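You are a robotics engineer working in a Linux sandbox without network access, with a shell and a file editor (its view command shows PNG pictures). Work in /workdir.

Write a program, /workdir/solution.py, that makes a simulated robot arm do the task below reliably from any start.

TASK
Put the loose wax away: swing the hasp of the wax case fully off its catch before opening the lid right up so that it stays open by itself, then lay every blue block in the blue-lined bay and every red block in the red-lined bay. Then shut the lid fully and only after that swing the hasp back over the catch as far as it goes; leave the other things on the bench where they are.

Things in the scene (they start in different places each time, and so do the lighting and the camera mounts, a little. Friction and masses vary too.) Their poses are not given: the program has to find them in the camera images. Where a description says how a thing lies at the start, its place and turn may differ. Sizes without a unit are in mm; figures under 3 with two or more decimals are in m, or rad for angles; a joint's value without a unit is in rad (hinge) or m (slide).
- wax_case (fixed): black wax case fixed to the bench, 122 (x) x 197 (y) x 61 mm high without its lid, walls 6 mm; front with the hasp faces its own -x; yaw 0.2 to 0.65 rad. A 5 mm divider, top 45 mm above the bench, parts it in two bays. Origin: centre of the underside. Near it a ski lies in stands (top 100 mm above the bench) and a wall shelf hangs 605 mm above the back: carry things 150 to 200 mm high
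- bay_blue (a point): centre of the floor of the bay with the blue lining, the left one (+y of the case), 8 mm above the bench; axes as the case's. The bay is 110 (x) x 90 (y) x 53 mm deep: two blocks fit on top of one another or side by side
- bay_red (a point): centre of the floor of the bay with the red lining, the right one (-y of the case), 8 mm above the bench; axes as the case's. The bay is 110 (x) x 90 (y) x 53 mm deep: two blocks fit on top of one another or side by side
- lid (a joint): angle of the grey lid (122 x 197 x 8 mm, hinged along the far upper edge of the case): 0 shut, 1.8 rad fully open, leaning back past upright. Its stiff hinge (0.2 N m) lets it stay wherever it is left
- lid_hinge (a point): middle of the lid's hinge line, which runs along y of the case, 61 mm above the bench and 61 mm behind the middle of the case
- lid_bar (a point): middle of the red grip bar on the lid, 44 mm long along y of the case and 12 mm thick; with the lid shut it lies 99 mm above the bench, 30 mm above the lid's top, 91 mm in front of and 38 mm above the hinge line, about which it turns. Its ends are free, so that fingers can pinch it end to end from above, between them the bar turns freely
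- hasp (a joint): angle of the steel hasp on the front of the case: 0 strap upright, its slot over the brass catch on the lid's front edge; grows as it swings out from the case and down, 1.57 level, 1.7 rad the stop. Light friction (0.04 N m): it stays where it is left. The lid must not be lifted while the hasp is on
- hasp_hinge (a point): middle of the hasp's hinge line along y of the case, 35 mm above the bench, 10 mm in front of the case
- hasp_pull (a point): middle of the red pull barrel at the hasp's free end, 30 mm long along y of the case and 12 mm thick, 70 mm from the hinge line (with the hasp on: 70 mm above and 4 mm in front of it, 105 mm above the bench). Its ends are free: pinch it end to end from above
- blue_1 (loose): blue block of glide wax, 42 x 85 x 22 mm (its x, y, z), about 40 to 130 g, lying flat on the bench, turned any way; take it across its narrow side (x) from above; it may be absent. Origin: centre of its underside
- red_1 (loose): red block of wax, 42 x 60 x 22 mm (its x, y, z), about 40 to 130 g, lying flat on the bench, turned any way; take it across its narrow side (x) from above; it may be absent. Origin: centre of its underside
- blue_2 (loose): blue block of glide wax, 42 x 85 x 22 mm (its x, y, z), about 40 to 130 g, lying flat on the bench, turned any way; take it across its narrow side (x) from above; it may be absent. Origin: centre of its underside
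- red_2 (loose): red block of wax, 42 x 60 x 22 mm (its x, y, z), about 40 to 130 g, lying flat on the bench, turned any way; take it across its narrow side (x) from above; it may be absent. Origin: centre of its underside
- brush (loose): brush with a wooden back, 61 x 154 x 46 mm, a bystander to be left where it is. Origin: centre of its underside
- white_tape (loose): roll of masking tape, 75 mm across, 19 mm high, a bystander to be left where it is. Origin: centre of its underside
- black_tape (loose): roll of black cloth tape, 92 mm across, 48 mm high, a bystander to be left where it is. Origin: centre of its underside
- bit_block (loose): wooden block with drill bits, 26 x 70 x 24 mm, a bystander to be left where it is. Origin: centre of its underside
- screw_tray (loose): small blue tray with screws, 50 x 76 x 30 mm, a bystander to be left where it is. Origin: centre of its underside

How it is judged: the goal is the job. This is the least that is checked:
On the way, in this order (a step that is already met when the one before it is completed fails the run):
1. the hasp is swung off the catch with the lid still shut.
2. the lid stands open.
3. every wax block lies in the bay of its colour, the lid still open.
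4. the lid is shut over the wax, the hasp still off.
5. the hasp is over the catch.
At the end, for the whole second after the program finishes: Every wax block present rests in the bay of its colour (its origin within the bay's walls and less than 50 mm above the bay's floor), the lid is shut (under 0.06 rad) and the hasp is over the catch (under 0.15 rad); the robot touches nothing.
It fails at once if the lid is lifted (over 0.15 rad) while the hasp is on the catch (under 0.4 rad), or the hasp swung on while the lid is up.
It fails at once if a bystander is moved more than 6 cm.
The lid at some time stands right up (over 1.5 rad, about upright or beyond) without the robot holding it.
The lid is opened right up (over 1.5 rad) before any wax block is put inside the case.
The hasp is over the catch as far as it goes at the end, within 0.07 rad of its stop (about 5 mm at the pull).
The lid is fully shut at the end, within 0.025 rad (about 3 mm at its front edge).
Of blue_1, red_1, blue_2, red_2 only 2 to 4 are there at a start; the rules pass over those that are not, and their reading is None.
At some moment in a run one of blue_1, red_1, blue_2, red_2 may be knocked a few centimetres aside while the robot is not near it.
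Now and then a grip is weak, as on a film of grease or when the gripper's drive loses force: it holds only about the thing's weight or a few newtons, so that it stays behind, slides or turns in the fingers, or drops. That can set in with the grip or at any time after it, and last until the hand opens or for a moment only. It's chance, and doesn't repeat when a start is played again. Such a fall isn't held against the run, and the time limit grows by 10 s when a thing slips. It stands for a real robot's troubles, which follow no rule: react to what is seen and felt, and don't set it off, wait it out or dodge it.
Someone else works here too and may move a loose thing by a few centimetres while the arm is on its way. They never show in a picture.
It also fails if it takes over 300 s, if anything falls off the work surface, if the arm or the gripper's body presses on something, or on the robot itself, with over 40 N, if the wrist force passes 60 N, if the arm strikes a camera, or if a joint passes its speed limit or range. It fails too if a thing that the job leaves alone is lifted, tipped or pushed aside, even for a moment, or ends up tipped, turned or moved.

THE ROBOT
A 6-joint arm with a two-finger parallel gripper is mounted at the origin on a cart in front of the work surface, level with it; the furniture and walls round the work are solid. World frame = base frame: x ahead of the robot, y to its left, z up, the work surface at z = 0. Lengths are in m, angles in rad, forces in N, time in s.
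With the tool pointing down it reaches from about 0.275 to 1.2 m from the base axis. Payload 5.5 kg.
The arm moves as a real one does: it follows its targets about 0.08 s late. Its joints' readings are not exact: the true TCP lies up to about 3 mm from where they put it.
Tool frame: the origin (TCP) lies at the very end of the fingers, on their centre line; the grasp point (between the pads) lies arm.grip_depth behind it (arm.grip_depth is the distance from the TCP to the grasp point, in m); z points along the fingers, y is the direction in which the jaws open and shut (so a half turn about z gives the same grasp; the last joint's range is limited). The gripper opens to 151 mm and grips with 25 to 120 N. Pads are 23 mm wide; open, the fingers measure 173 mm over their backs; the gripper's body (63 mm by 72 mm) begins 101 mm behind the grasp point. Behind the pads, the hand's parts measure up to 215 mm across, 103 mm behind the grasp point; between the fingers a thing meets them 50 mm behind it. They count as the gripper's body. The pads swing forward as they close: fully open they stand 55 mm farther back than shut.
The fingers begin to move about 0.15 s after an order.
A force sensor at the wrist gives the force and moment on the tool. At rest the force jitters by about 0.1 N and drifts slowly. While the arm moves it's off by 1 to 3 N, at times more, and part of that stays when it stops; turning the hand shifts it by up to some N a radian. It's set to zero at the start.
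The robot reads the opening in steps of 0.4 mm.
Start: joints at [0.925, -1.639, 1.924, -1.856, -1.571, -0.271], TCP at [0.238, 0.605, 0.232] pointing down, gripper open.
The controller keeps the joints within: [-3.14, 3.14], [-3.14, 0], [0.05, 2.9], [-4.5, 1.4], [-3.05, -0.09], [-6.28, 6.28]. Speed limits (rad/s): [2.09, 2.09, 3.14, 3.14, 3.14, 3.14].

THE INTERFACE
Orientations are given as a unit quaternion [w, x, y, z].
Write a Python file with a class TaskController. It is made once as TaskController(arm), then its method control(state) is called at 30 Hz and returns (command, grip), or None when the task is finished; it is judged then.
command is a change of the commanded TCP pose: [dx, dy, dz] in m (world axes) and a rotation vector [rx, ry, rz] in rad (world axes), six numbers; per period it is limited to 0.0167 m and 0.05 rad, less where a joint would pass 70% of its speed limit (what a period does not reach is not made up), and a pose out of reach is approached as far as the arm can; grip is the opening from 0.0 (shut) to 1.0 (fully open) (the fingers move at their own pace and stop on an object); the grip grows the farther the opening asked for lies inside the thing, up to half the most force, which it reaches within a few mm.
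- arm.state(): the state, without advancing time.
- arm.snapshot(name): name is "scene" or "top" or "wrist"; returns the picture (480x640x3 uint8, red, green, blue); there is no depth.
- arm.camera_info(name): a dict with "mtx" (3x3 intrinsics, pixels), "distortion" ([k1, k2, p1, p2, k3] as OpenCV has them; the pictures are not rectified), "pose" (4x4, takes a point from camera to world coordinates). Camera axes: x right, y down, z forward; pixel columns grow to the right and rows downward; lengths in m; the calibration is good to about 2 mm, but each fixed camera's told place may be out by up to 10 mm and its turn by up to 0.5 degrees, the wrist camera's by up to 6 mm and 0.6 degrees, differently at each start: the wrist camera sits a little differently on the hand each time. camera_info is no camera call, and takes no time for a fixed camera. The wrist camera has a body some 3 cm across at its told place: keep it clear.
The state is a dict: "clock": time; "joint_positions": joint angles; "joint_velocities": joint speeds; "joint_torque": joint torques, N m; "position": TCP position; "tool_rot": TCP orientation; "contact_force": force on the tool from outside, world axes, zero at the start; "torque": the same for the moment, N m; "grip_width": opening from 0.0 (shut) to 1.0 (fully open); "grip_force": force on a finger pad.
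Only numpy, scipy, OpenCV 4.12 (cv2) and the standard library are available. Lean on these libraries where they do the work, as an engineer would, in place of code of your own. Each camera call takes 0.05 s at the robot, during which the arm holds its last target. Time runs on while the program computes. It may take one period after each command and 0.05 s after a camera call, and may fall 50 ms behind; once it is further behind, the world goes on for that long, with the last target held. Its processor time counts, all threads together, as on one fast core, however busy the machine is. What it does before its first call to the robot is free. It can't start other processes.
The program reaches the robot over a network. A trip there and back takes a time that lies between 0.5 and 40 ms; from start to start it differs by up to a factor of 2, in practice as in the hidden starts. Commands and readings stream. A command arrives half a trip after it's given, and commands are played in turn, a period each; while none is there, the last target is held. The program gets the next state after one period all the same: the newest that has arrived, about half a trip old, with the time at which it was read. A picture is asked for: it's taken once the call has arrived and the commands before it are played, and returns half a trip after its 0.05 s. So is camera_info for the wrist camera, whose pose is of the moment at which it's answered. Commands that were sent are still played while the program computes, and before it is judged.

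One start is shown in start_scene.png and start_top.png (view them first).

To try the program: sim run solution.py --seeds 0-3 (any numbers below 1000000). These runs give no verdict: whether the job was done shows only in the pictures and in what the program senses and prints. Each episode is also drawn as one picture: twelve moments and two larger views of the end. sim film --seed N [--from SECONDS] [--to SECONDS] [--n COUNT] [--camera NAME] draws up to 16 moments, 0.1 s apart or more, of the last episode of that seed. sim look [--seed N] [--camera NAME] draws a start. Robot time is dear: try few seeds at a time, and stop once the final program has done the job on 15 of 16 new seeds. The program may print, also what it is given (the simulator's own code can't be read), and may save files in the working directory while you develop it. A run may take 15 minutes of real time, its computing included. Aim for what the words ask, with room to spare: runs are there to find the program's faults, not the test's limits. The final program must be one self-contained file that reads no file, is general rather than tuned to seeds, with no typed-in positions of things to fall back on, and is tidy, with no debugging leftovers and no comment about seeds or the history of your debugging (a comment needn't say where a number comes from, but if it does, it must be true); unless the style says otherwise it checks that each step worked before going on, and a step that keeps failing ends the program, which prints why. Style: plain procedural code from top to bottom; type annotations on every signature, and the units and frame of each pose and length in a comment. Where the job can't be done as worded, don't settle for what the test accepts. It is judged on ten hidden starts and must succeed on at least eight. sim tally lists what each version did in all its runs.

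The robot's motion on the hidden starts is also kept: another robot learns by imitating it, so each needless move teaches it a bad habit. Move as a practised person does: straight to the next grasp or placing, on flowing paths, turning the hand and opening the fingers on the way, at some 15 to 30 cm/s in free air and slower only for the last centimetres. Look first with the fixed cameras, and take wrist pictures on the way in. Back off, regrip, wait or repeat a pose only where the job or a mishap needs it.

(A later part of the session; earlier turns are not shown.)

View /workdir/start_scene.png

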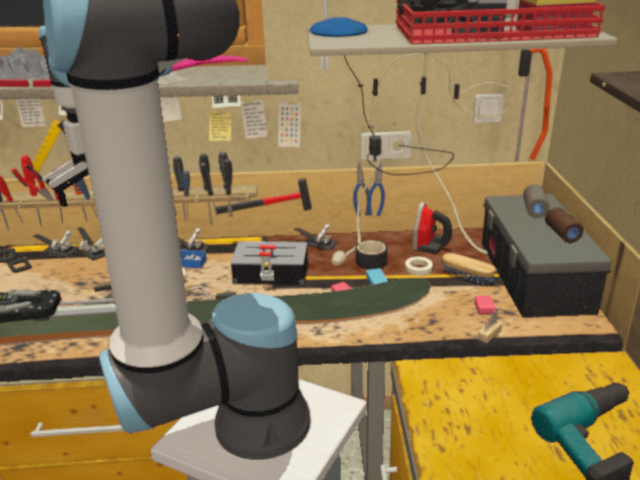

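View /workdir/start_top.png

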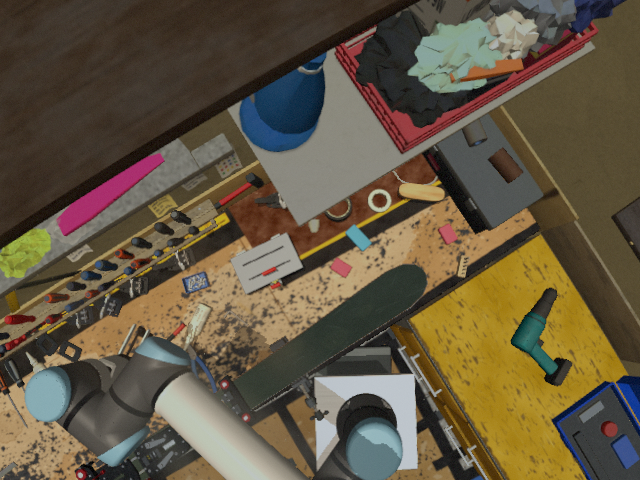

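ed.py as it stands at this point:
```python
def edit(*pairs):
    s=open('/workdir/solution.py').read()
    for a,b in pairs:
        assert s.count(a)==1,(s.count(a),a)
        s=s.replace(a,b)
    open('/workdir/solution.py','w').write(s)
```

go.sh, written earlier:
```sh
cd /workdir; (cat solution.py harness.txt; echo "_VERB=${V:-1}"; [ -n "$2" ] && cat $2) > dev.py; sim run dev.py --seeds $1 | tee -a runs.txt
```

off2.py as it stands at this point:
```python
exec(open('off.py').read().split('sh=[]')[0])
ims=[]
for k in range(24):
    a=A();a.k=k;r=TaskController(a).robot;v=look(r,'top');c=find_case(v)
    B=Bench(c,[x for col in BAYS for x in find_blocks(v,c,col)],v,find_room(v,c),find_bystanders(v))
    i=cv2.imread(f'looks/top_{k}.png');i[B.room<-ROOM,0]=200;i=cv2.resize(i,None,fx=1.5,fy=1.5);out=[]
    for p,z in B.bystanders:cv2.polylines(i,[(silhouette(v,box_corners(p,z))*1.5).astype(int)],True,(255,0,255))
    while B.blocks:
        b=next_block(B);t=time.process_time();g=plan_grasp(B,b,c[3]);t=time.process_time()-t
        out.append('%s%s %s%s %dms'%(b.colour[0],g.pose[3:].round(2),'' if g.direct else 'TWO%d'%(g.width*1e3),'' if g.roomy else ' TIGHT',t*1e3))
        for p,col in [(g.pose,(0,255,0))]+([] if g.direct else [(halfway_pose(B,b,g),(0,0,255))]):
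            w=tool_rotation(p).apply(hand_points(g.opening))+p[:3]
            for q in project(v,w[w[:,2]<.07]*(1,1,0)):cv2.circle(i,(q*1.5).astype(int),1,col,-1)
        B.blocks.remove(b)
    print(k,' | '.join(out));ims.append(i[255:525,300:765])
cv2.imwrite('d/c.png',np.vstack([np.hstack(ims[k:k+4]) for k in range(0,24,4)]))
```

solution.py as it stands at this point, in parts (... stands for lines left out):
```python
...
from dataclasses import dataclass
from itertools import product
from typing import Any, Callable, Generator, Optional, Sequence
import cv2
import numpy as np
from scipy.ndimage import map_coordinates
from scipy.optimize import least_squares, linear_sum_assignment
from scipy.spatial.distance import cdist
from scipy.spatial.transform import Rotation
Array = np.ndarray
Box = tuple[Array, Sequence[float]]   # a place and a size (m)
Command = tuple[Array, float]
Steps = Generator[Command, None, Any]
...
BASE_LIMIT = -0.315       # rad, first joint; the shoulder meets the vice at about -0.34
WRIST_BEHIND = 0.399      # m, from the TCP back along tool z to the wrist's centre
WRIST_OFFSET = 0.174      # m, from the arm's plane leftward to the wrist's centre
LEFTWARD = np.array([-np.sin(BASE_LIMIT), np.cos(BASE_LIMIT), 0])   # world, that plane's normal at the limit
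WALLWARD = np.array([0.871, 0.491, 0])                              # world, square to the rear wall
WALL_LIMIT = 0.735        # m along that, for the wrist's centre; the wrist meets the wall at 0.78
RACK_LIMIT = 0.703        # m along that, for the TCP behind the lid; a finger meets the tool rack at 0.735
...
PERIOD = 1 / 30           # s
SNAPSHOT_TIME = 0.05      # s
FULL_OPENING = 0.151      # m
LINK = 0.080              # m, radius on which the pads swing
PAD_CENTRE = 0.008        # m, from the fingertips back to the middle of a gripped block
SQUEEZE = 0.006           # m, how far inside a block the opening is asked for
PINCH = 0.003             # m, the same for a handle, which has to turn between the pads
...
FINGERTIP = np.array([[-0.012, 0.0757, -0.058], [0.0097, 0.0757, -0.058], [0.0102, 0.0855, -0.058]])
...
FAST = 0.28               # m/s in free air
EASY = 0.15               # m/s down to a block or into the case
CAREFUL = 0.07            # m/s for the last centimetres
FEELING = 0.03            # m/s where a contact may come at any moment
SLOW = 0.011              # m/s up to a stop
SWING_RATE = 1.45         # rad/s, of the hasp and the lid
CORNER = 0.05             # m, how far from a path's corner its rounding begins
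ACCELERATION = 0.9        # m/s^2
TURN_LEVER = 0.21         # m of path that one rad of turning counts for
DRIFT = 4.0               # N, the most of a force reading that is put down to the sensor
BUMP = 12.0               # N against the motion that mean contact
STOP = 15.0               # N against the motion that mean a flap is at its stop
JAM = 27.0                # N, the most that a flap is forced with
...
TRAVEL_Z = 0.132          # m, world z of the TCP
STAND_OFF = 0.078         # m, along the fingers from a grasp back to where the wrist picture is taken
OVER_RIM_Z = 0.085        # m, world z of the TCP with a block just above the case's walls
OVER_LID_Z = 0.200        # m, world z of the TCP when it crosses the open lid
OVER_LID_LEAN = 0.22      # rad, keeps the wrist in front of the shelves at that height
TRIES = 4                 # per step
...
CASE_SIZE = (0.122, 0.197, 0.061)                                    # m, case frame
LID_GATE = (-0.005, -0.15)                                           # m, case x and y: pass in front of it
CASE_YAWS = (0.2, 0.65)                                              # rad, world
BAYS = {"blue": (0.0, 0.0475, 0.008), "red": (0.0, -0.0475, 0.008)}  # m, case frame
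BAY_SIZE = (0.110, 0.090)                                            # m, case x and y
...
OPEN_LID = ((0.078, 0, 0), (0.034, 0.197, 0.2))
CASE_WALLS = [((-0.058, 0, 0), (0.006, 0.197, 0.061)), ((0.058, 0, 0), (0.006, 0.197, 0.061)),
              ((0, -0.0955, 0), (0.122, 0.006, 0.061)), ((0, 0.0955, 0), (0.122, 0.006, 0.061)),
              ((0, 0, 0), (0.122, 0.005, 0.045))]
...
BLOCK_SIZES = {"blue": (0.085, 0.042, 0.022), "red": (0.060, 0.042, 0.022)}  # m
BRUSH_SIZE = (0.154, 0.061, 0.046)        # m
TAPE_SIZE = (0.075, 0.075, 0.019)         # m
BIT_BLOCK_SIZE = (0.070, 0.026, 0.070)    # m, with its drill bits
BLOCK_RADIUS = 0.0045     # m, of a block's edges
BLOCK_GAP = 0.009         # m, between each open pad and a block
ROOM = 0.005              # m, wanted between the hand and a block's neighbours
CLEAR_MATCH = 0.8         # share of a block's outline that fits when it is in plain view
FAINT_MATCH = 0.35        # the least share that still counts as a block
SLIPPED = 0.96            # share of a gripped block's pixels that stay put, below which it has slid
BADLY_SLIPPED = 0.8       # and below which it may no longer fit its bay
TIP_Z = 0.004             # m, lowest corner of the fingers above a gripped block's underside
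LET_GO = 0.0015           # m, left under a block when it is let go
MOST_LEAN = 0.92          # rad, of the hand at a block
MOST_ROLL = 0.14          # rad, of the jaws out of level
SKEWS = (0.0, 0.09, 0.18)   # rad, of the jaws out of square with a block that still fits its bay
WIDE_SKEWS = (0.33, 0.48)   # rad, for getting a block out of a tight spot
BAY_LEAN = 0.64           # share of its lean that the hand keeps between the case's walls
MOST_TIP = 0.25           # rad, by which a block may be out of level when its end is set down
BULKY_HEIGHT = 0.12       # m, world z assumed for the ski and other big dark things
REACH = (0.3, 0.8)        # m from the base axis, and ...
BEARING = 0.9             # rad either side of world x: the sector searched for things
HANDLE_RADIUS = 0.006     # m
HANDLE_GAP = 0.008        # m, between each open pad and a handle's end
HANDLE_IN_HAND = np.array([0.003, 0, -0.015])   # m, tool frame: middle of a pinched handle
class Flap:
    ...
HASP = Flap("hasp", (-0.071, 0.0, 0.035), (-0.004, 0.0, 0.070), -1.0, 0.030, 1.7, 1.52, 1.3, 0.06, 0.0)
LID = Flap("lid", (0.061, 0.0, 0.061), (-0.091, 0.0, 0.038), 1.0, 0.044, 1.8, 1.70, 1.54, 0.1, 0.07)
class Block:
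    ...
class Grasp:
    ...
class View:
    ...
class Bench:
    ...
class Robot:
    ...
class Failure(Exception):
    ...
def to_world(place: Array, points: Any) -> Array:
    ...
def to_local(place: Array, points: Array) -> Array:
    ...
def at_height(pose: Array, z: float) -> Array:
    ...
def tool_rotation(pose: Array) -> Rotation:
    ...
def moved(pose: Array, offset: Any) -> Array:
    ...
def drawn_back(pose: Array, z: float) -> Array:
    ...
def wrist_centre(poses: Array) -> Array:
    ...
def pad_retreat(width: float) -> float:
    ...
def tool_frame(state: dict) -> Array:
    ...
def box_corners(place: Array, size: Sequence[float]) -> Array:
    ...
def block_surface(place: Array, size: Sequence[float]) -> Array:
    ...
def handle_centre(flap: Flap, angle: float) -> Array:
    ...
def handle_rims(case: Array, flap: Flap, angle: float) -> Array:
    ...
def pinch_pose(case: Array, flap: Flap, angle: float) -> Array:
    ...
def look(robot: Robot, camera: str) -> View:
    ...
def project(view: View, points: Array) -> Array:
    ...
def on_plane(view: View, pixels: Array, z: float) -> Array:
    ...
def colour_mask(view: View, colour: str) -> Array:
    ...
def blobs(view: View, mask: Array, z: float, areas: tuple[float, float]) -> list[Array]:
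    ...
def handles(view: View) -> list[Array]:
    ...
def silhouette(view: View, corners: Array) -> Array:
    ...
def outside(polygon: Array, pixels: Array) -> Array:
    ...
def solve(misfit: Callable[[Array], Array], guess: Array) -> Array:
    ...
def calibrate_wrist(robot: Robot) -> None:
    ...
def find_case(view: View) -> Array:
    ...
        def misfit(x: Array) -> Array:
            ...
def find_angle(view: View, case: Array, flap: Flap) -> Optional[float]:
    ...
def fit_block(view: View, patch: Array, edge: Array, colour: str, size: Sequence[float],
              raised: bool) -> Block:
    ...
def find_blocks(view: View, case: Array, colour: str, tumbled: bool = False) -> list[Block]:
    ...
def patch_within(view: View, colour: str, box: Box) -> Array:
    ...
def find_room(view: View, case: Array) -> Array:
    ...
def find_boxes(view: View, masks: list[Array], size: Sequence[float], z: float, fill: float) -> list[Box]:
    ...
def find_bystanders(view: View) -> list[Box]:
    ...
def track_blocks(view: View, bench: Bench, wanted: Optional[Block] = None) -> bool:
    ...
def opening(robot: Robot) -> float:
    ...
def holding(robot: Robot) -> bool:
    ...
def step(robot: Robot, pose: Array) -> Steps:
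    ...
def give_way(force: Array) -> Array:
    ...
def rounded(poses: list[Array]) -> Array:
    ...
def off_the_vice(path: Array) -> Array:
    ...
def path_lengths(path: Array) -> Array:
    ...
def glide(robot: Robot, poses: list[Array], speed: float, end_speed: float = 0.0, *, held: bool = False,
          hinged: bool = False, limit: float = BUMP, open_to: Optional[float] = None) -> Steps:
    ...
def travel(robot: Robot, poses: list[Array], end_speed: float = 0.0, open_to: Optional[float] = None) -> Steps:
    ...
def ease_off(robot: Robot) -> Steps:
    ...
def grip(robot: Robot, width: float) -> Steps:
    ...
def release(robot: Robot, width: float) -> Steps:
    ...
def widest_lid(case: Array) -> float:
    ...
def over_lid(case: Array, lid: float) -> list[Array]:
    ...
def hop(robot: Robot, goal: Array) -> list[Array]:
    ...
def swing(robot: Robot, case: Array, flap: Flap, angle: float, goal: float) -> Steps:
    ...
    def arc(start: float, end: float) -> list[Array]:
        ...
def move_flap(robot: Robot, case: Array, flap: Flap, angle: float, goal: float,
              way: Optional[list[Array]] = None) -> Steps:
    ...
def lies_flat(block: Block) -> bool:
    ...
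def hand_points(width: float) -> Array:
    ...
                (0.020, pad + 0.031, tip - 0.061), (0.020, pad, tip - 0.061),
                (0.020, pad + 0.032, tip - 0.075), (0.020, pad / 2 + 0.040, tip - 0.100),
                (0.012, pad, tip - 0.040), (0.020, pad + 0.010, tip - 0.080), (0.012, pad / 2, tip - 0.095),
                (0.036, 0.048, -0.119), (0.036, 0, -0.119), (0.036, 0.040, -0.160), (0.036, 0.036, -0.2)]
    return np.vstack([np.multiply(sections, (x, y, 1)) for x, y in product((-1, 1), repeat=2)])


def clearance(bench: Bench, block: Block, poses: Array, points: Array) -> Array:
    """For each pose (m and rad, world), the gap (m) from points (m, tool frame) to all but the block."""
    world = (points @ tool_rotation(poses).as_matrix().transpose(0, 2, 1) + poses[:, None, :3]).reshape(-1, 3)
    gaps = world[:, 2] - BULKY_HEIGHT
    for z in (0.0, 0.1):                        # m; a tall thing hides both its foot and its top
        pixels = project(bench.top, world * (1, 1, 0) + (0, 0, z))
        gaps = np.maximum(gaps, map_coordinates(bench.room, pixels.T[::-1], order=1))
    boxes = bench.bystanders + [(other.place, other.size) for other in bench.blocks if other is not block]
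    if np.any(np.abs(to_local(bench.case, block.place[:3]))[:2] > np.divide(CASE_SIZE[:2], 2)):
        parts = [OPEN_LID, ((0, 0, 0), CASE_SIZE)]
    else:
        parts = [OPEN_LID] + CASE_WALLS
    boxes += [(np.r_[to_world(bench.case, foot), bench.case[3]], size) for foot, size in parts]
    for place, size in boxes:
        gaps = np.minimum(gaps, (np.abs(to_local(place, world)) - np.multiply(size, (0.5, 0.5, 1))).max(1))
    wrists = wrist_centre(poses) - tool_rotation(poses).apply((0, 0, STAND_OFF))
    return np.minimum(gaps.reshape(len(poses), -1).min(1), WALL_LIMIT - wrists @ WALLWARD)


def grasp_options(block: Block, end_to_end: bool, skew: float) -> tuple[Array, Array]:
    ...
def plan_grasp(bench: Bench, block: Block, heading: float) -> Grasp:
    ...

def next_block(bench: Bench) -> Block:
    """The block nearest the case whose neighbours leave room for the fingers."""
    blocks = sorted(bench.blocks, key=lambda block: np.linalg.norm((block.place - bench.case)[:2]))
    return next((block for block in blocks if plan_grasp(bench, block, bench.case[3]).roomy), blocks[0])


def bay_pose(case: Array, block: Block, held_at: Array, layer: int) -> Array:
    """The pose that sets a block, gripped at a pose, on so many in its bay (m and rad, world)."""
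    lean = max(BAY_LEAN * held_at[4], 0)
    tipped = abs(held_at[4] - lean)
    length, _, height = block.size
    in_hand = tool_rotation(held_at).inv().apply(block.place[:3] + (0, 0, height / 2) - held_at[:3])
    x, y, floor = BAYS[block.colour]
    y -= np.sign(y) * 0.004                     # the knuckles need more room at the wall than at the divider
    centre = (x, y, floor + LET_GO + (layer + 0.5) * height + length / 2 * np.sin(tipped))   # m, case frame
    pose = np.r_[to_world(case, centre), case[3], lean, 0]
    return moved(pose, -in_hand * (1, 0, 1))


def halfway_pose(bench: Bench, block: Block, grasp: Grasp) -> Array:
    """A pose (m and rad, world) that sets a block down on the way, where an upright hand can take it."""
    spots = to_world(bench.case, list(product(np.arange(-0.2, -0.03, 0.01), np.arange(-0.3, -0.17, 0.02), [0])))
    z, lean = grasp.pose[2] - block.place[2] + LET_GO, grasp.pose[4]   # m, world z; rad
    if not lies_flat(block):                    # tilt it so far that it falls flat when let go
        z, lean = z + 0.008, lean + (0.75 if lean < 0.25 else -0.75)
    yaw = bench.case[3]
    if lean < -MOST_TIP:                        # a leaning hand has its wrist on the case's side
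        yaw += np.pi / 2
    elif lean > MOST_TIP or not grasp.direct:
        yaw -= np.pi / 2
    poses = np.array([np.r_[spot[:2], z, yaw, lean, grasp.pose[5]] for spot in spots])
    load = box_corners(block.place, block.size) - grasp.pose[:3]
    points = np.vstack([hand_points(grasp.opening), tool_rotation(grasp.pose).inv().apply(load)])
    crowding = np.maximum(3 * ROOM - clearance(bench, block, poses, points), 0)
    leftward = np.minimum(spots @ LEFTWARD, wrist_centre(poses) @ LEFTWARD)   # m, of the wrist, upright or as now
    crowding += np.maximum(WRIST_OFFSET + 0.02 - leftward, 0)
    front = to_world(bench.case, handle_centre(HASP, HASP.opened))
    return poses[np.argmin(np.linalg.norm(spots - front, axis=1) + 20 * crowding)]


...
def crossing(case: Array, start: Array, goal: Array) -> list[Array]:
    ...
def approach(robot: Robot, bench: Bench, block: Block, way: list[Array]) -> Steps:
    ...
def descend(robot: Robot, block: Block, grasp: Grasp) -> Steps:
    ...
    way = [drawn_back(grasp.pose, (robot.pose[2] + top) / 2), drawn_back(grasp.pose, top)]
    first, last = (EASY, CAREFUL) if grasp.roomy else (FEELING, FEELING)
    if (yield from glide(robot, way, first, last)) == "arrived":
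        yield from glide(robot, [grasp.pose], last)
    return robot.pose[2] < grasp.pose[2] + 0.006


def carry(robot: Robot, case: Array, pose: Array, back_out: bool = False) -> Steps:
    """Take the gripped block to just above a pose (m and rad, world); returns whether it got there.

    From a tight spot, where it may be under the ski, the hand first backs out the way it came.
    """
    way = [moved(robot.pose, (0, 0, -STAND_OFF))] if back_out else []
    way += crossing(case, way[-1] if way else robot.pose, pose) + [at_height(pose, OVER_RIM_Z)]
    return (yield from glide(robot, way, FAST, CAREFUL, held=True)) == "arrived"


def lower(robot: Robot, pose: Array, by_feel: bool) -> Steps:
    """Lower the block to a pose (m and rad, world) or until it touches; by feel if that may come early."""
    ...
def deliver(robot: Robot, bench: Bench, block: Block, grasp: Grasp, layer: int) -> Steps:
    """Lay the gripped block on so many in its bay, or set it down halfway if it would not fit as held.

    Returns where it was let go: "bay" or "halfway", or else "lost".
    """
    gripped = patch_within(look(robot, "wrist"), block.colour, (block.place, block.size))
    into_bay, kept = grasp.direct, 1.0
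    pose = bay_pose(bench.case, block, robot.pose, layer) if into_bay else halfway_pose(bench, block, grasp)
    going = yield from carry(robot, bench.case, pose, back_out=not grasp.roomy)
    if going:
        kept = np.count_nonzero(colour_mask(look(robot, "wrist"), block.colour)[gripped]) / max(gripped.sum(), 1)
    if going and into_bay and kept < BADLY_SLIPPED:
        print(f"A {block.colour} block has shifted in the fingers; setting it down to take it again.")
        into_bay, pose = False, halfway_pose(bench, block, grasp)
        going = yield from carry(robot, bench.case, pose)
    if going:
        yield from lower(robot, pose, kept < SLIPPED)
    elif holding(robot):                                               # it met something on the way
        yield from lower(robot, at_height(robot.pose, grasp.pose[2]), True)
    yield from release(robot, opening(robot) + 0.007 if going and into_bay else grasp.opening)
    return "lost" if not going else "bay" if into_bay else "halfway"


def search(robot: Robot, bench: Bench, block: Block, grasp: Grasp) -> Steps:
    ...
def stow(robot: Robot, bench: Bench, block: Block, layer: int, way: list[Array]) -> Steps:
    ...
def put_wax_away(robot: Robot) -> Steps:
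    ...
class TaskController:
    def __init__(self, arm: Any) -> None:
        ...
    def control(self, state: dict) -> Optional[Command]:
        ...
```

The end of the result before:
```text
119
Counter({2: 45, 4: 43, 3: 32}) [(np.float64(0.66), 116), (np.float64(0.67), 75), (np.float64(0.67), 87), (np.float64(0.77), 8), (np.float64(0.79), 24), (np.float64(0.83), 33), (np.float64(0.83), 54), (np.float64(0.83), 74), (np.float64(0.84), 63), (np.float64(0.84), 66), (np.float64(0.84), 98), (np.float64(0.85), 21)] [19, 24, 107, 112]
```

```bash
cd /workdir && sim run solution.py --seeds 200-203 | tee -a runs.txt; sim tally | tail -2
```

```text
seed 200: ran (45.73 s, 0.12 s of it while the program computed)
  peaks (forces smoothed over 0.04 s; joint_speed as a share of its limit): {'wrist_N': 27.89, 'joint_speed': 0.36}
  printed:
    A red block was lost on the way.
    Put away 2 blue and 2 red; the lid is shut and the hasp is on.
seed 201: ran (43.35 s, 0.12 s of it while the program computed)
  peaks (forces smoothed over 0.04 s; joint_speed as a share of its limit): {'wrist_N': 27.7, 'joint_speed': 0.45}; upsets: ['blue_2 knocked at 13.9 s']
  printed:
    Put away 2 blue and 2 red; the lid is shut and the hasp is on.
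seed 202: ran (48.42 s, 0.21 s of it while the program computed)
  peaks (forces smoothed over 0.04 s; joint_speed as a share of its limit): {'wrist_N': 25.87, 'joint_speed': 0.6}; upsets: ['blue_1 knocked at 40.8 s']
  printed:
    Put away 2 blue and 2 red; the lid is shut and the hasp is on.
seed 203: stopped at 25.16 s: the force at the wrist passed 60 N (25.16 s, 0.19 s of it while the program computed)
  peaks (forces smoothed over 0.04 s; joint_speed as a share of its limit): {'wrist_N': 65.4, 'joint_speed': 0.58}; upsets: ['blue_1 was moved 23 mm at 8.1 s', 'blue_2 knocked at 17.2 s']
seed 200 drawn, picture: /workdir/pics/film_33_200.png
seed 201 drawn, picture: /workdir/pics/film_33_201.png
seed 202 drawn, picture: /workdir/pics/film_33_202.png
seed 203 drawn, picture: /workdir/pics/film_33_203.png
4 run
version 18, dev.py: 4 runs, on seeds 16,53,90,96; peak wrist force 44 N, highest fall 13 mm, largest shift of a thing to be left alone 7 mm
version 19, solution.py as it stands: 4 runs, on seeds 200-203; peak wrist force 65 N, highest fall 3 mm, largest shift of a thing to be left alone 0 mm
```

View /workdir/pics/film_33_203.png

```bash
cd /workdir && sim film --seed 203 --from 21.4 --to 25.16 --n 16 --camera wrist
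```

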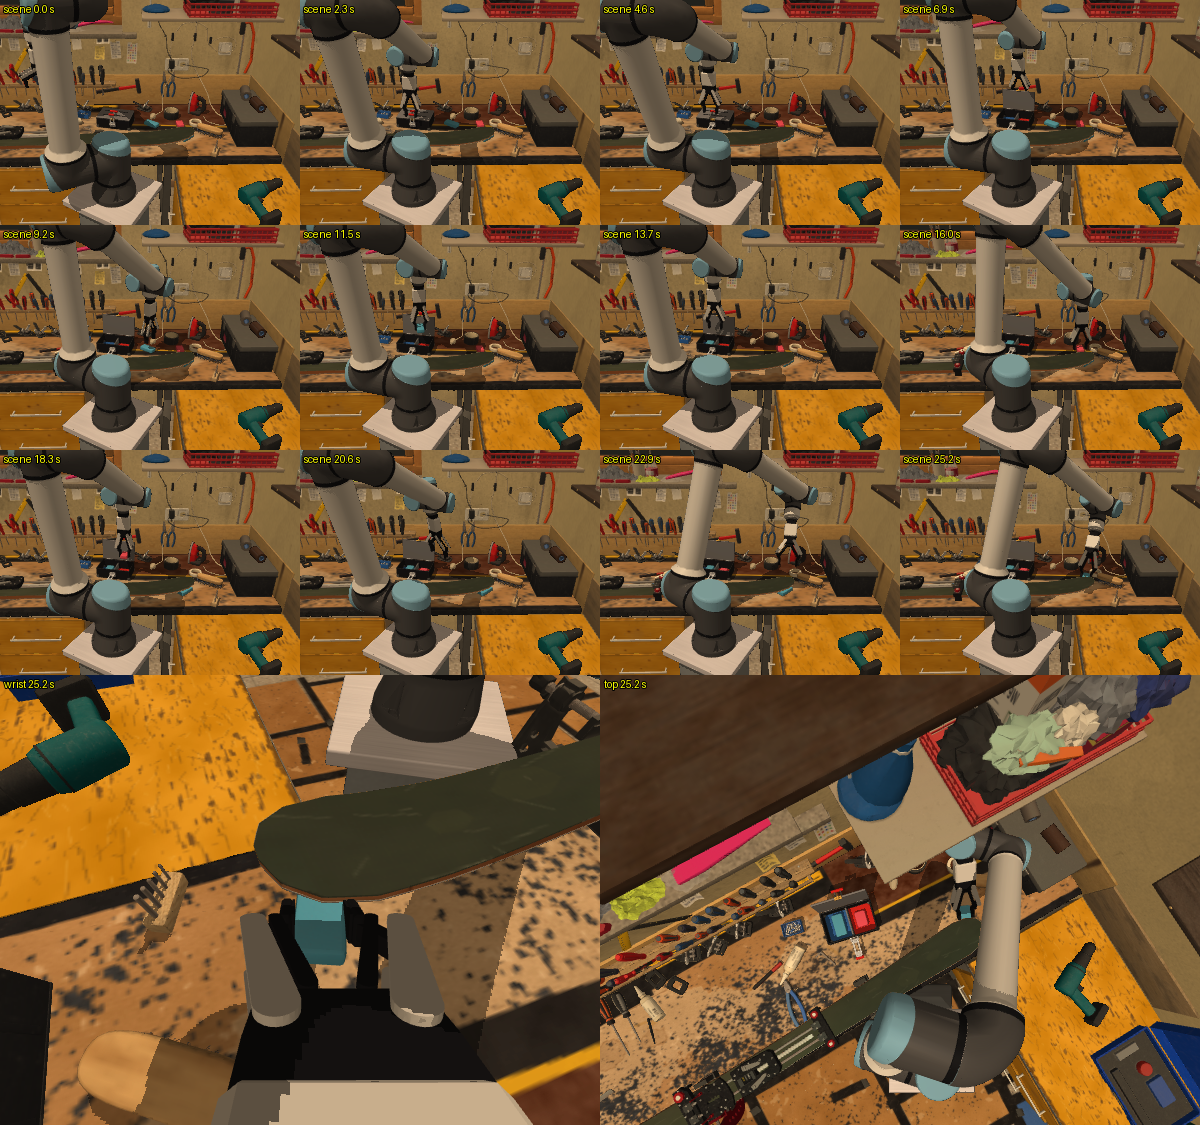

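```text
picture: /workdir/pics/part_6_203.png
```

View /workdir/pics/part_6_203.png

View /workdir/pics/film_33_200.png

View /workdir/pics/film_33_202.png

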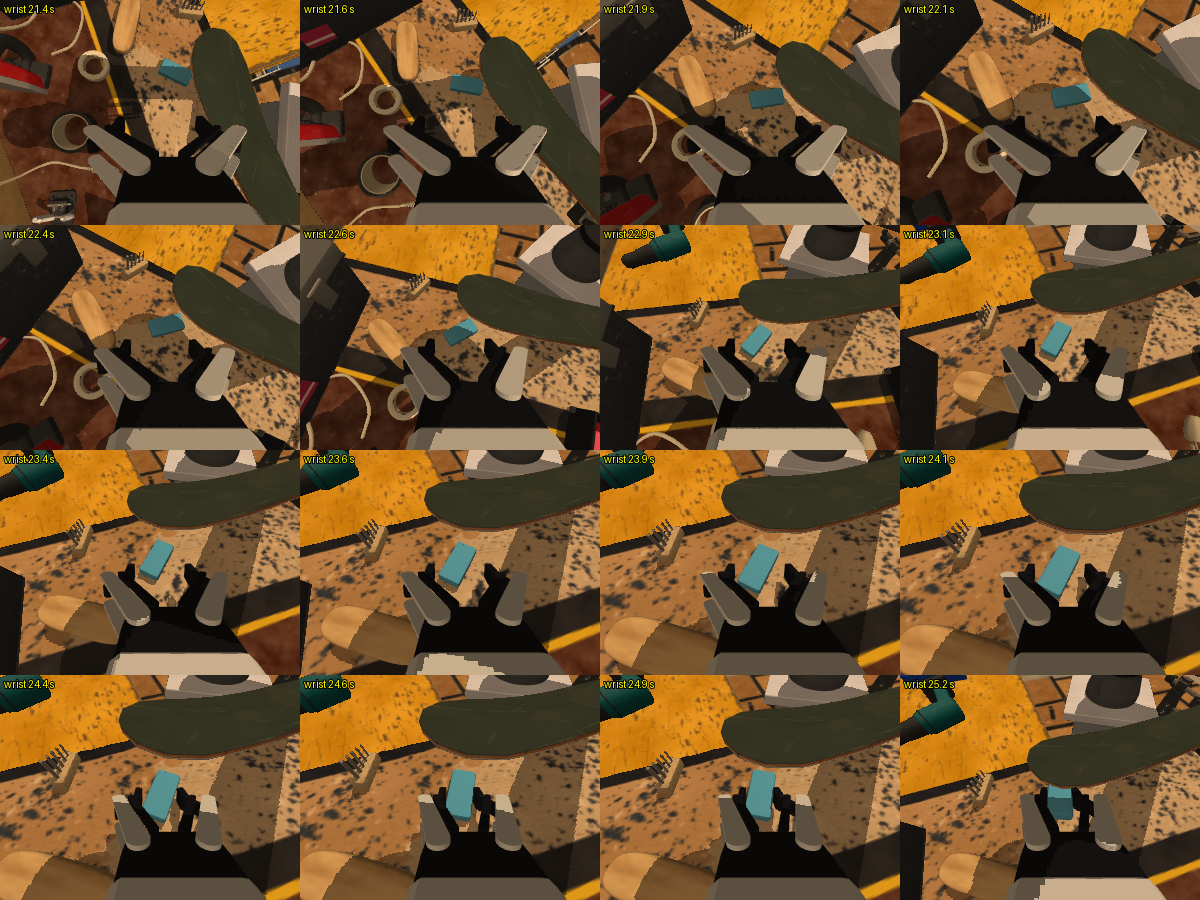

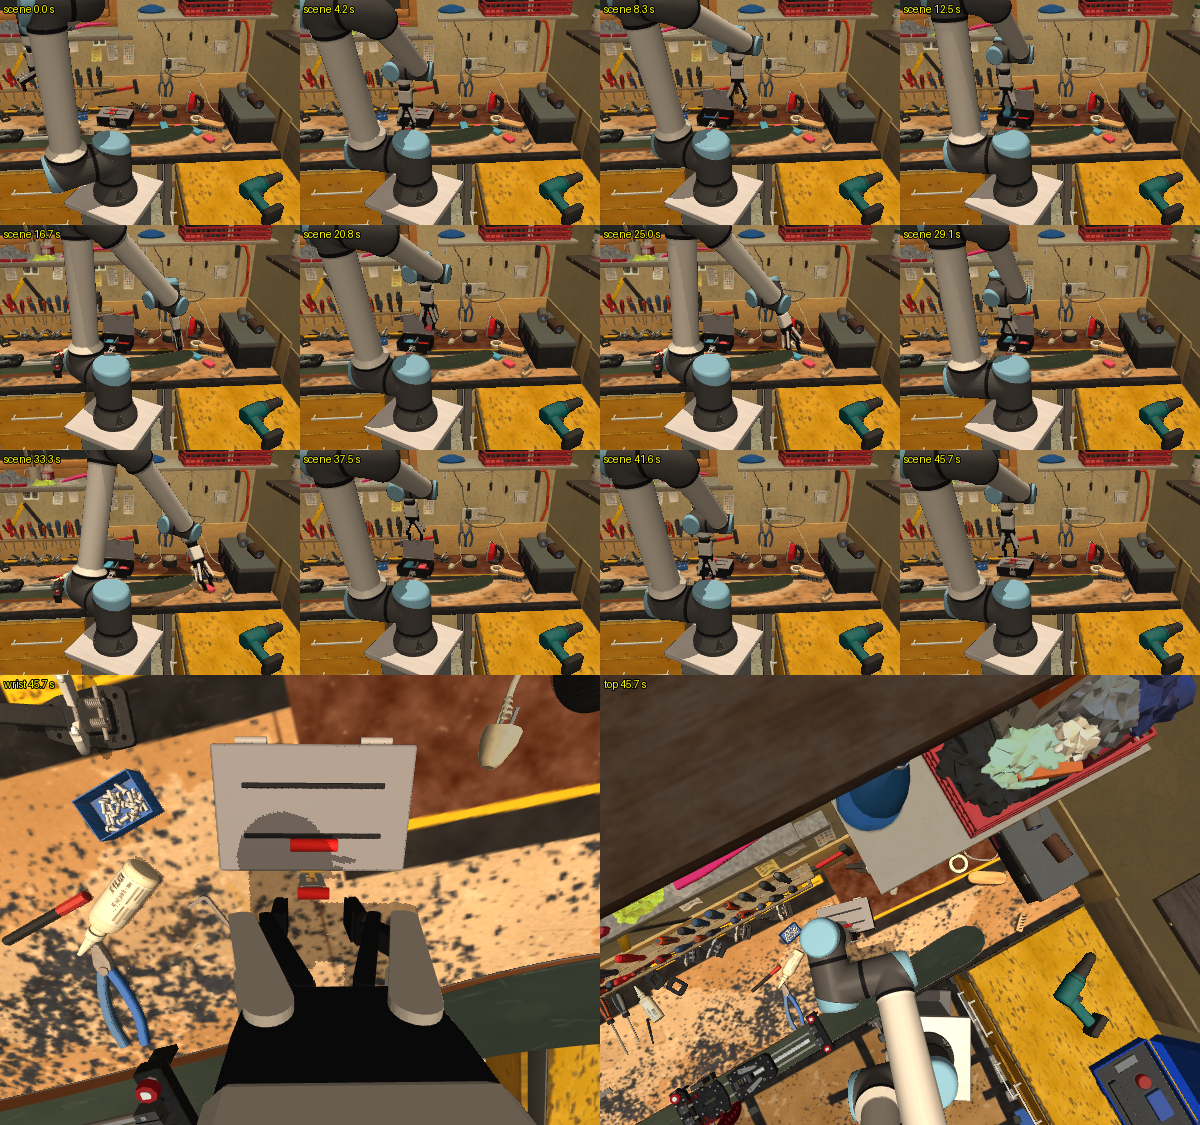

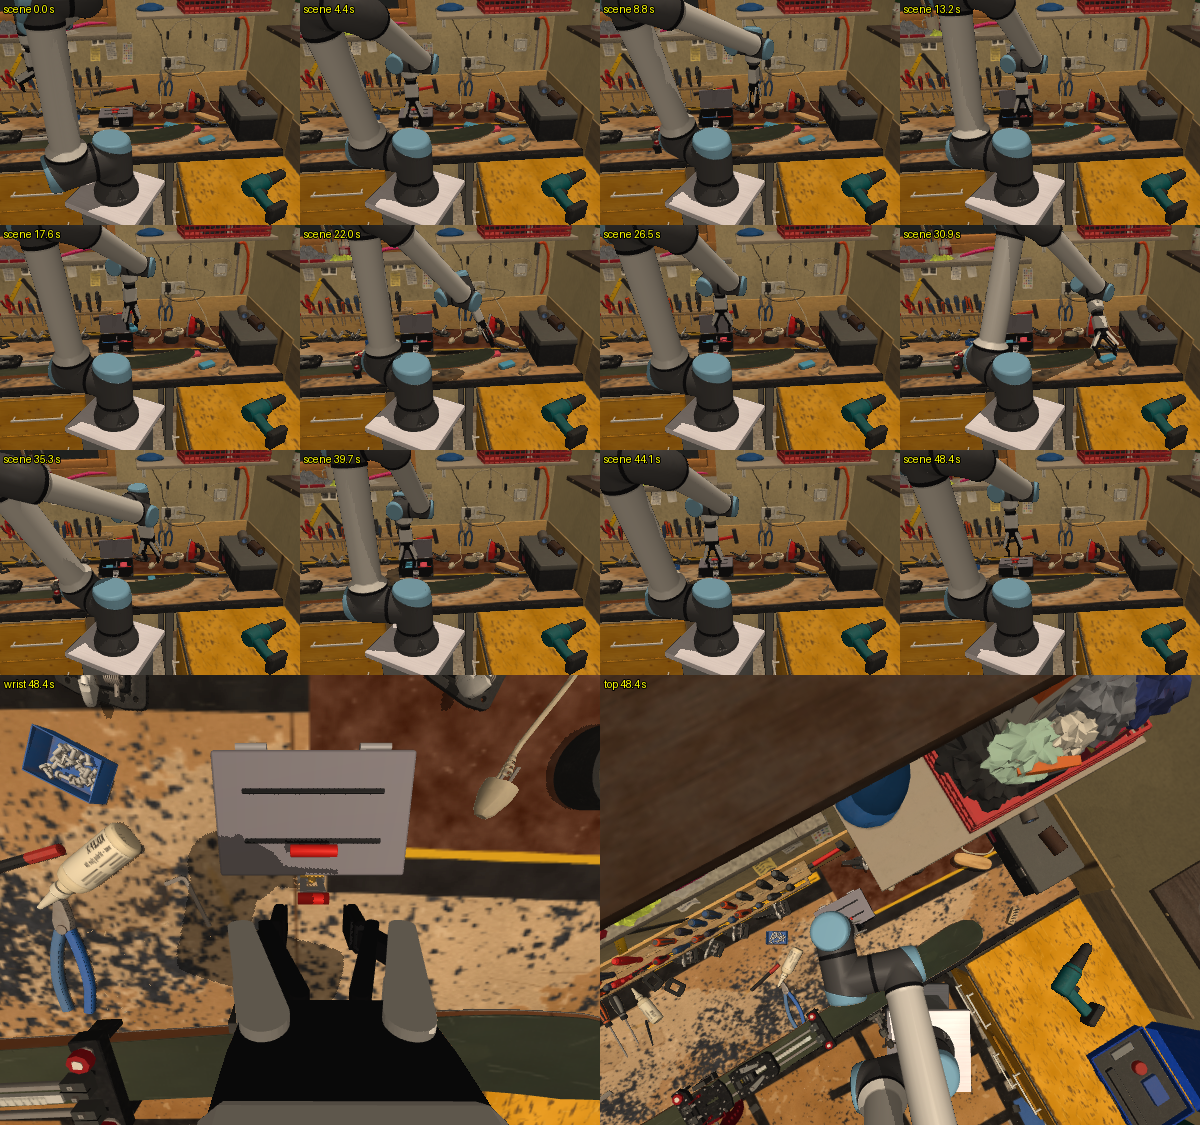

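```bash
cd /workdir && python3 - <<'E'
from ed import edit
edit(
('''def clearance(bench''','''def loaded_hand_points(block: Block, grasp: Grasp) -> Array:
    """Points (m, tool frame) on the outside of the hand and of a block, squared up between its pads."""
    place, depth = np.r_[block.place[:3], grasp.pose[3]], sum(block.size[:2]) - grasp.width   # m and rad, world; m
    load = np.vstack([box_corners(place, (depth * x, grasp.width * y, block.size[2]))
                      for x, y in ((1, 1), (1, 0), (0, 1))])
    return np.vstack([hand_points(grasp.opening), tool_rotation(grasp.pose).inv().apply(load - grasp.pose[:3])])


def bulky_gaps(bench: Bench, points: Array) -> Array:
    """The gap (m) from each point (m, world) to the ski and other bulky things; negative under them."""
    gaps = points[:, 2] - BULKY_HEIGHT
    for z in (0.0, 0.1):                        # m; a tall thing hides both its foot and its top
        pixels = project(bench.top, points * (1, 1, 0) + (0, 0, z))
        gaps = np.maximum(gaps, map_coordinates(bench.room, pixels.T[::-1], order=1))
    return gaps


def clearance(bench'''),
('''    gaps = world[:, 2] - BULKY_HEIGHT
    for z in (0.0, 0.1):                        # m; a tall thing hides both its foot and its top
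        pixels = project(bench.top, world * (1, 1, 0) + (0, 0, z))
        gaps = np.maximum(gaps, map_coordinates(bench.room, pixels.T[::-1], order=1))
''','''    gaps = bulky_gaps(bench, world)
'''),
('''    load = box_corners(block.place, block.size) - grasp.pose[:3]
    points = np.vstack([hand_points(grasp.opening), tool_rotation(grasp.pose).inv().apply(load)])
    crowding = np.maximum(3 * ROOM - clearance(bench, block, poses, points), 0)
''','''    crowding = np.maximum(3 * ROOM - clearance(bench, block, poses, loaded_hand_points(block, grasp)), 0)
'''),
('''def bay_pose(''','''def way_out(bench: Bench, block: Block, grasp: Grasp) -> list[Array]:
    """Poses (m and rad, world) by which a gripped block has to leave a tight spot before it can rise."""
    if bulky_gaps(bench, box_corners(block.place, block.size)).min() > ROOM:
        return [] if grasp.roomy else [moved(grasp.pose, (0, 0, -STAND_OFF))]

    # It may reach under the ski: draw it out, low over the bench.
    shifts = np.array(list(product(np.linspace(-0.06, 0.06, 11), repeat=2)))   # m, world x and y
    poses = at_height(grasp.pose, grasp.pose[2] + 0.01) + np.pad(shifts, ((0, 0), (0, 4)))
    crowding = np.maximum(2 * ROOM - clearance(bench, block, poses, loaded_hand_points(block, grasp)), 0)
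    return [poses[np.argmin(np.linalg.norm(shifts, axis=1) + 8 * crowding)]]


def bay_pose('''),
('''def carry(robot: Robot, case: Array, pose: Array, back_out: bool = False) -> Steps:
    """Take the gripped block to just above a pose (m and rad, world); returns whether it got there.

    From a tight spot, where it may be under the ski, the hand first backs out the way it came.
    """
    way = [moved(robot.pose, (0, 0, -STAND_OFF))] if back_out else []
    way += crossing(''','''def carry(robot: Robot, case: Array, way: list[Array], pose: Array) -> Steps:
    """Take the gripped block by a way of poses to above a pose (m and rad, world); returns whether it got there."""
    way = way + crossing('''),
("carry(robot, bench.case, pose, back_out=not grasp.roomy)","carry(robot, bench.case, way_out(bench, block, grasp), pose)"),
("carry(robot, bench.case, pose)","carry(robot, bench.case, [], pose)"),
)
E
cat > off5.py <<'E'
exec(open('off.py').read().split('sh=[]')[0])
rng=np.random.default_rng(0);n=0;ims=[]
for k in range(120):
    a=A();a.k=k;r=TaskController(a).robot;v=look(r,'top')
    c=find_case(v)
    B=Bench(c,[x for col in BAYS for x in find_blocks(v,c,col)],v,find_room(v,c),find_bystanders(v))
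    while B.blocks:
        b=next_block(B);g=plan_grasp(B,b,c[3]);n+=1
        w=way_out(B,b,g)
        if w:
            print(k,b.colour,b.place[:2],'gap %.3f'%bulky_gaps(B,box_corners(b.place,b.size)).min(),g.roomy,(w[0]-g.pose)[:3],clearance(B,b,w[0][None],loaded_hand_points(b,g)))
            i=cv2.imread(f'looks/top_{k}.png');i[B.room<-ROOM,0]=200
            p=project(v,np.array([b.place[:3],b.place[:3]+(w[0]-g.pose)[:3]*(2,2,0)])).astype(int)
            cv2.arrowedLine(i,p[0],p[1],(0,0,0));ims.append(cv2.putText(i[195:320,290:490].copy(),str(k),(0,12),0,.45,(0,255,0)))
        B.blocks.remove(b)
print(n)
while len(ims)%7:ims.append(ims[0]*0)
cv2.imwrite('d/c.png',np.vstack([np.hstack(ims[k:k+7]) for k in range(0,len(ims),7)]))
E
python3 off5.py
```

View /workdir/d/c.png

```text
2 red [ 0.5575 -0.0808] gap 0.004 True [0.012 0.    0.01 ] [0.0148]
8 red [ 0.5273 -0.0649] gap 0.004 True [0.012 0.    0.01 ] [0.015]
9 red [ 0.5232 -0.05  ] gap 0.004 True [0.    0.012 0.01 ] [0.0102]
19 red [ 0.5383 -0.2009] gap 0.029 False [0.0285 0.0326 0.0649] [0.0199]
20 blue [ 0.5668 -0.1156] gap 0.005 True [0.012 0.    0.01 ] [0.0159]
24 blue [ 0.5312 -0.2126] gap -0.001 False [0.024 0.    0.01 ] [0.0109]
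41 blue [ 0.5254 -0.0675] gap 0.002 True [0.012 0.    0.01 ] [0.0114]
65 blue [ 0.525  -0.0284] gap 0.005 True [0.012 0.    0.01 ] [0.0118]
73 red [ 0.5368 -0.0742] gap 0.002 True [0.012 0.    0.01 ] [0.012]
85 blue [ 0.5575 -0.1049] gap 0.000 True [0.012 0.    0.01 ] [0.0134]
87 red [ 0.5315 -0.1234] gap 0.004 True [0.012 0.012 0.01 ] [0.0112]
98 red [ 0.5389 -0.1348] gap -0.001 True [0.012 0.    0.01 ] [0.0121]
103 blue [ 0.5411 -0.0804] gap 0.003 True [0.012 0.    0.01 ] [0.0158]
107 blue [ 0.5396 -0.1939] gap 0.006 False [0.0381 0.0411 0.0542] [-0.0056]
112 red [ 0.525  -0.2076] gap 0.021 False [0.0465 0.0399 0.0483] [-0.037]
358
```

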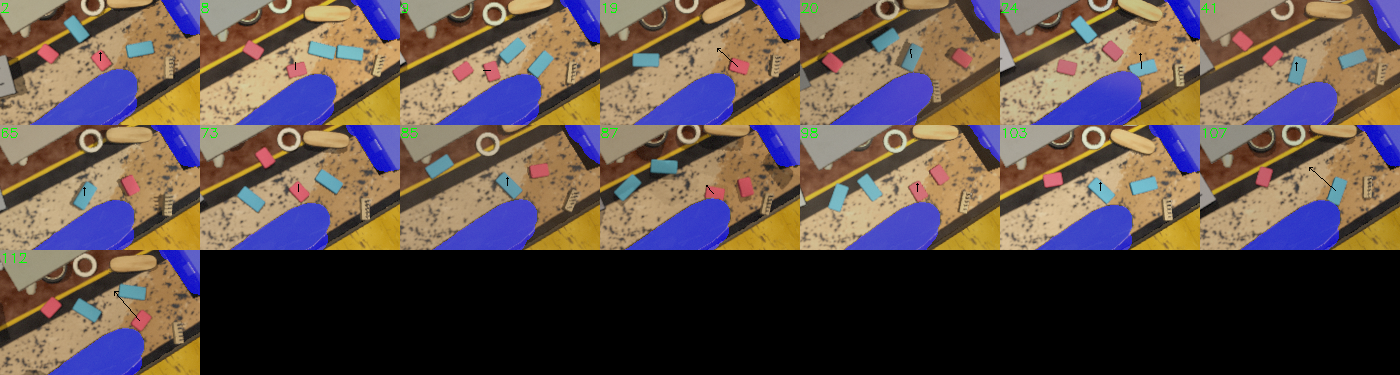

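```bash
cd /workdir && python3 - <<'E'
from ed import edit
edit(
('''    """Poses (m and rad, world) by which a gripped block has to leave a tight spot before it can rise."""
    if bulky_gaps(bench, box_corners(block.place, block.size)).min() > ROOM:
        return [] if grasp.roomy else [moved(grasp.pose, (0, 0, -STAND_OFF))]

    # It may reach under the ski: draw it out, low over the bench.
''','''    """Poses (m and rad, world), if any are needed, that draw hand and block out from under the ski."""
    points = loaded_hand_points(block, grasp)                          # m, tool frame
    if bulky_gaps(bench, grasp.pose[:3] + tool_rotation(grasp.pose).apply(points)).min() > ROOM:
        return []
'''),
("2 * ROOM - clearance(bench, block, poses, loaded_hand_points(block, grasp))","2 * ROOM - clearance(bench, block, poses, points)"))
E
python3 off5.py; V=0 bash go.sh 203,112
```

```text
2 red [ 0.5575 -0.0808] gap 0.004 True [0.012 0.    0.01 ] [0.0148]
8 red [ 0.5273 -0.0649] gap 0.004 True [0.012 0.    0.01 ] [0.015]
9 red [ 0.5232 -0.05  ] gap 0.004 True [0.    0.012 0.01 ] [0.0102]
9 blue [ 0.5452 -0.2059] gap 0.017 True [0.012 0.    0.01 ] [0.0129]
19 red [ 0.5383 -0.2009] gap 0.029 False [ 0.012 -0.012  0.01 ] [0.0143]
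20 blue [ 0.5668 -0.1156] gap 0.005 True [0.012 0.    0.01 ] [0.0159]
24 blue [ 0.5312 -0.2126] gap -0.001 False [0.024 0.    0.01 ] [0.0109]
30 blue [ 0.5558 -0.2038] gap 0.020 True [ 0.    -0.012  0.01 ] [0.012]
38 red [ 0.5083 -0.2401] gap 0.041 True [ 0.    -0.012  0.01 ] [0.0124]
41 blue [ 0.5254 -0.0675] gap 0.002 True [0.012 0.    0.01 ] [0.0114]
43 red [ 0.5647 -0.0695] gap 0.023 True [0.012 0.    0.01 ] [0.0141]
65 blue [ 0.525  -0.0284] gap 0.005 True [0.012 0.    0.01 ] [0.0118]
73 red [ 0.5368 -0.0742] gap 0.002 True [0.012 0.    0.01 ] [0.012]
75 red [ 0.538  -0.0346] gap 0.031 True [0.    0.012 0.01 ] [0.0102]
85 blue [ 0.5575 -0.1049] gap 0.000 True [0.012 0.    0.01 ] [0.0134]
87 red [ 0.5315 -0.1234] gap 0.004 True [0.012 0.012 0.01 ] [0.0112]
89 blue [0.5234 0.0132] gap 0.037 True [0.    0.012 0.01 ] [0.0111]
90 red [ 0.5823 -0.2678] gap 0.070 True [0.012 0.    0.01 ] [0.0075]
98 red [ 0.5389 -0.1348] gap -0.001 True [0.012 0.    0.01 ] [0.0121]
103 blue [ 0.5411 -0.0804] gap 0.003 True [0.012 0.    0.01 ] [0.0158]
107 blue [ 0.5396 -0.1939] gap 0.006 False [ 0.024 -0.012  0.01 ] [0.0104]
111 blue [ 0.5588 -0.2185] gap 0.035 True [ 0.    -0.024  0.01 ] [0.0089]
112 red [ 0.525  -0.2076] gap 0.021 False [ 0.012 -0.012  0.01 ] [0.0154]
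116 blue [ 0.5145 -0.0037] gap 0.007 True [0.    0.012 0.01 ] [0.0123]
116 blue [ 0.5411 -0.0991] gap 0.032 True [0.012 0.    0.01 ] [0.011]
358
seed 203: ran (42.7 s, 0.17 s of it while the program computed)
  peaks (forces smoothed over 0.04 s; joint_speed as a share of its limit): {'wrist_N': 28.21, 'joint_speed': 0.58}; upsets: ['blue_1 was moved 23 mm at 8.1 s', 'blue_2 knocked at 17.2 s']
  printed:
    /workdir/d/log_22210820796.pkl
    0.01 find_case [0.4783 0.327  0.     0.3438]
    1.74 find_case [0.479  0.3113 0.     0.2927]
    3.84 find_angle ('hasp', 1.51)
    6.73 find_angle ('lid', 1.67)
    24.57 halfway_pose [ 0.472  0.058  0.011 -1.278  0.809  0.   ]
    37.43 find_angle ('lid', np.float64(0.0))
    40.89 find_angle ('hasp', 0.01)
    Put away 2 blue and 1 red; the lid is shut and the hasp is on.
seed 112: ran (50.7 s, 0.19 s of it while the program computed)
  peaks (forces smoothed over 0.04 s; joint_speed as a share of its limit): {'wrist_N': 26.29, 'joint_speed': 0.64}
  printed:
    /workdir/d/log_22211350082.pkl
    0.00 find_case [0.5055 0.3629 0.     0.1998]
    1.65 find_case [0.502  0.3529 0.     0.2052]
    3.74 find_angle ('hasp', 1.48)
    6.56 find_angle ('lid', 1.58)
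    26.55 plan_grasp [ 0.52  -0.205  0.012 -2.263  0.864 -0.14 ] w60 False False
    26.55 plan_grasp [ 0.52  -0.205  0.012 -2.263  0.864 -0.14 ] w60 False False
    29.66 plan_grasp [ 0.518 -0.203  0.012 -2.266  0.863 -0.14 ] w60 False False
    32.75 halfway_pose [ 0.433  0.093  0.013 -1.366  0.863 -0.14 ]
    45.33 find_angle ('lid', np.float64(0.0))
    48.92 find_angle ('hasp', 0.01)
    Put away 2 blue and 2 red; the lid is shut and the hasp is on.
seed 112 drawn, picture: /workdir/pics/film_35_112.png
seed 203 drawn, picture: /workdir/pics/film_35_203.png
2 run
```

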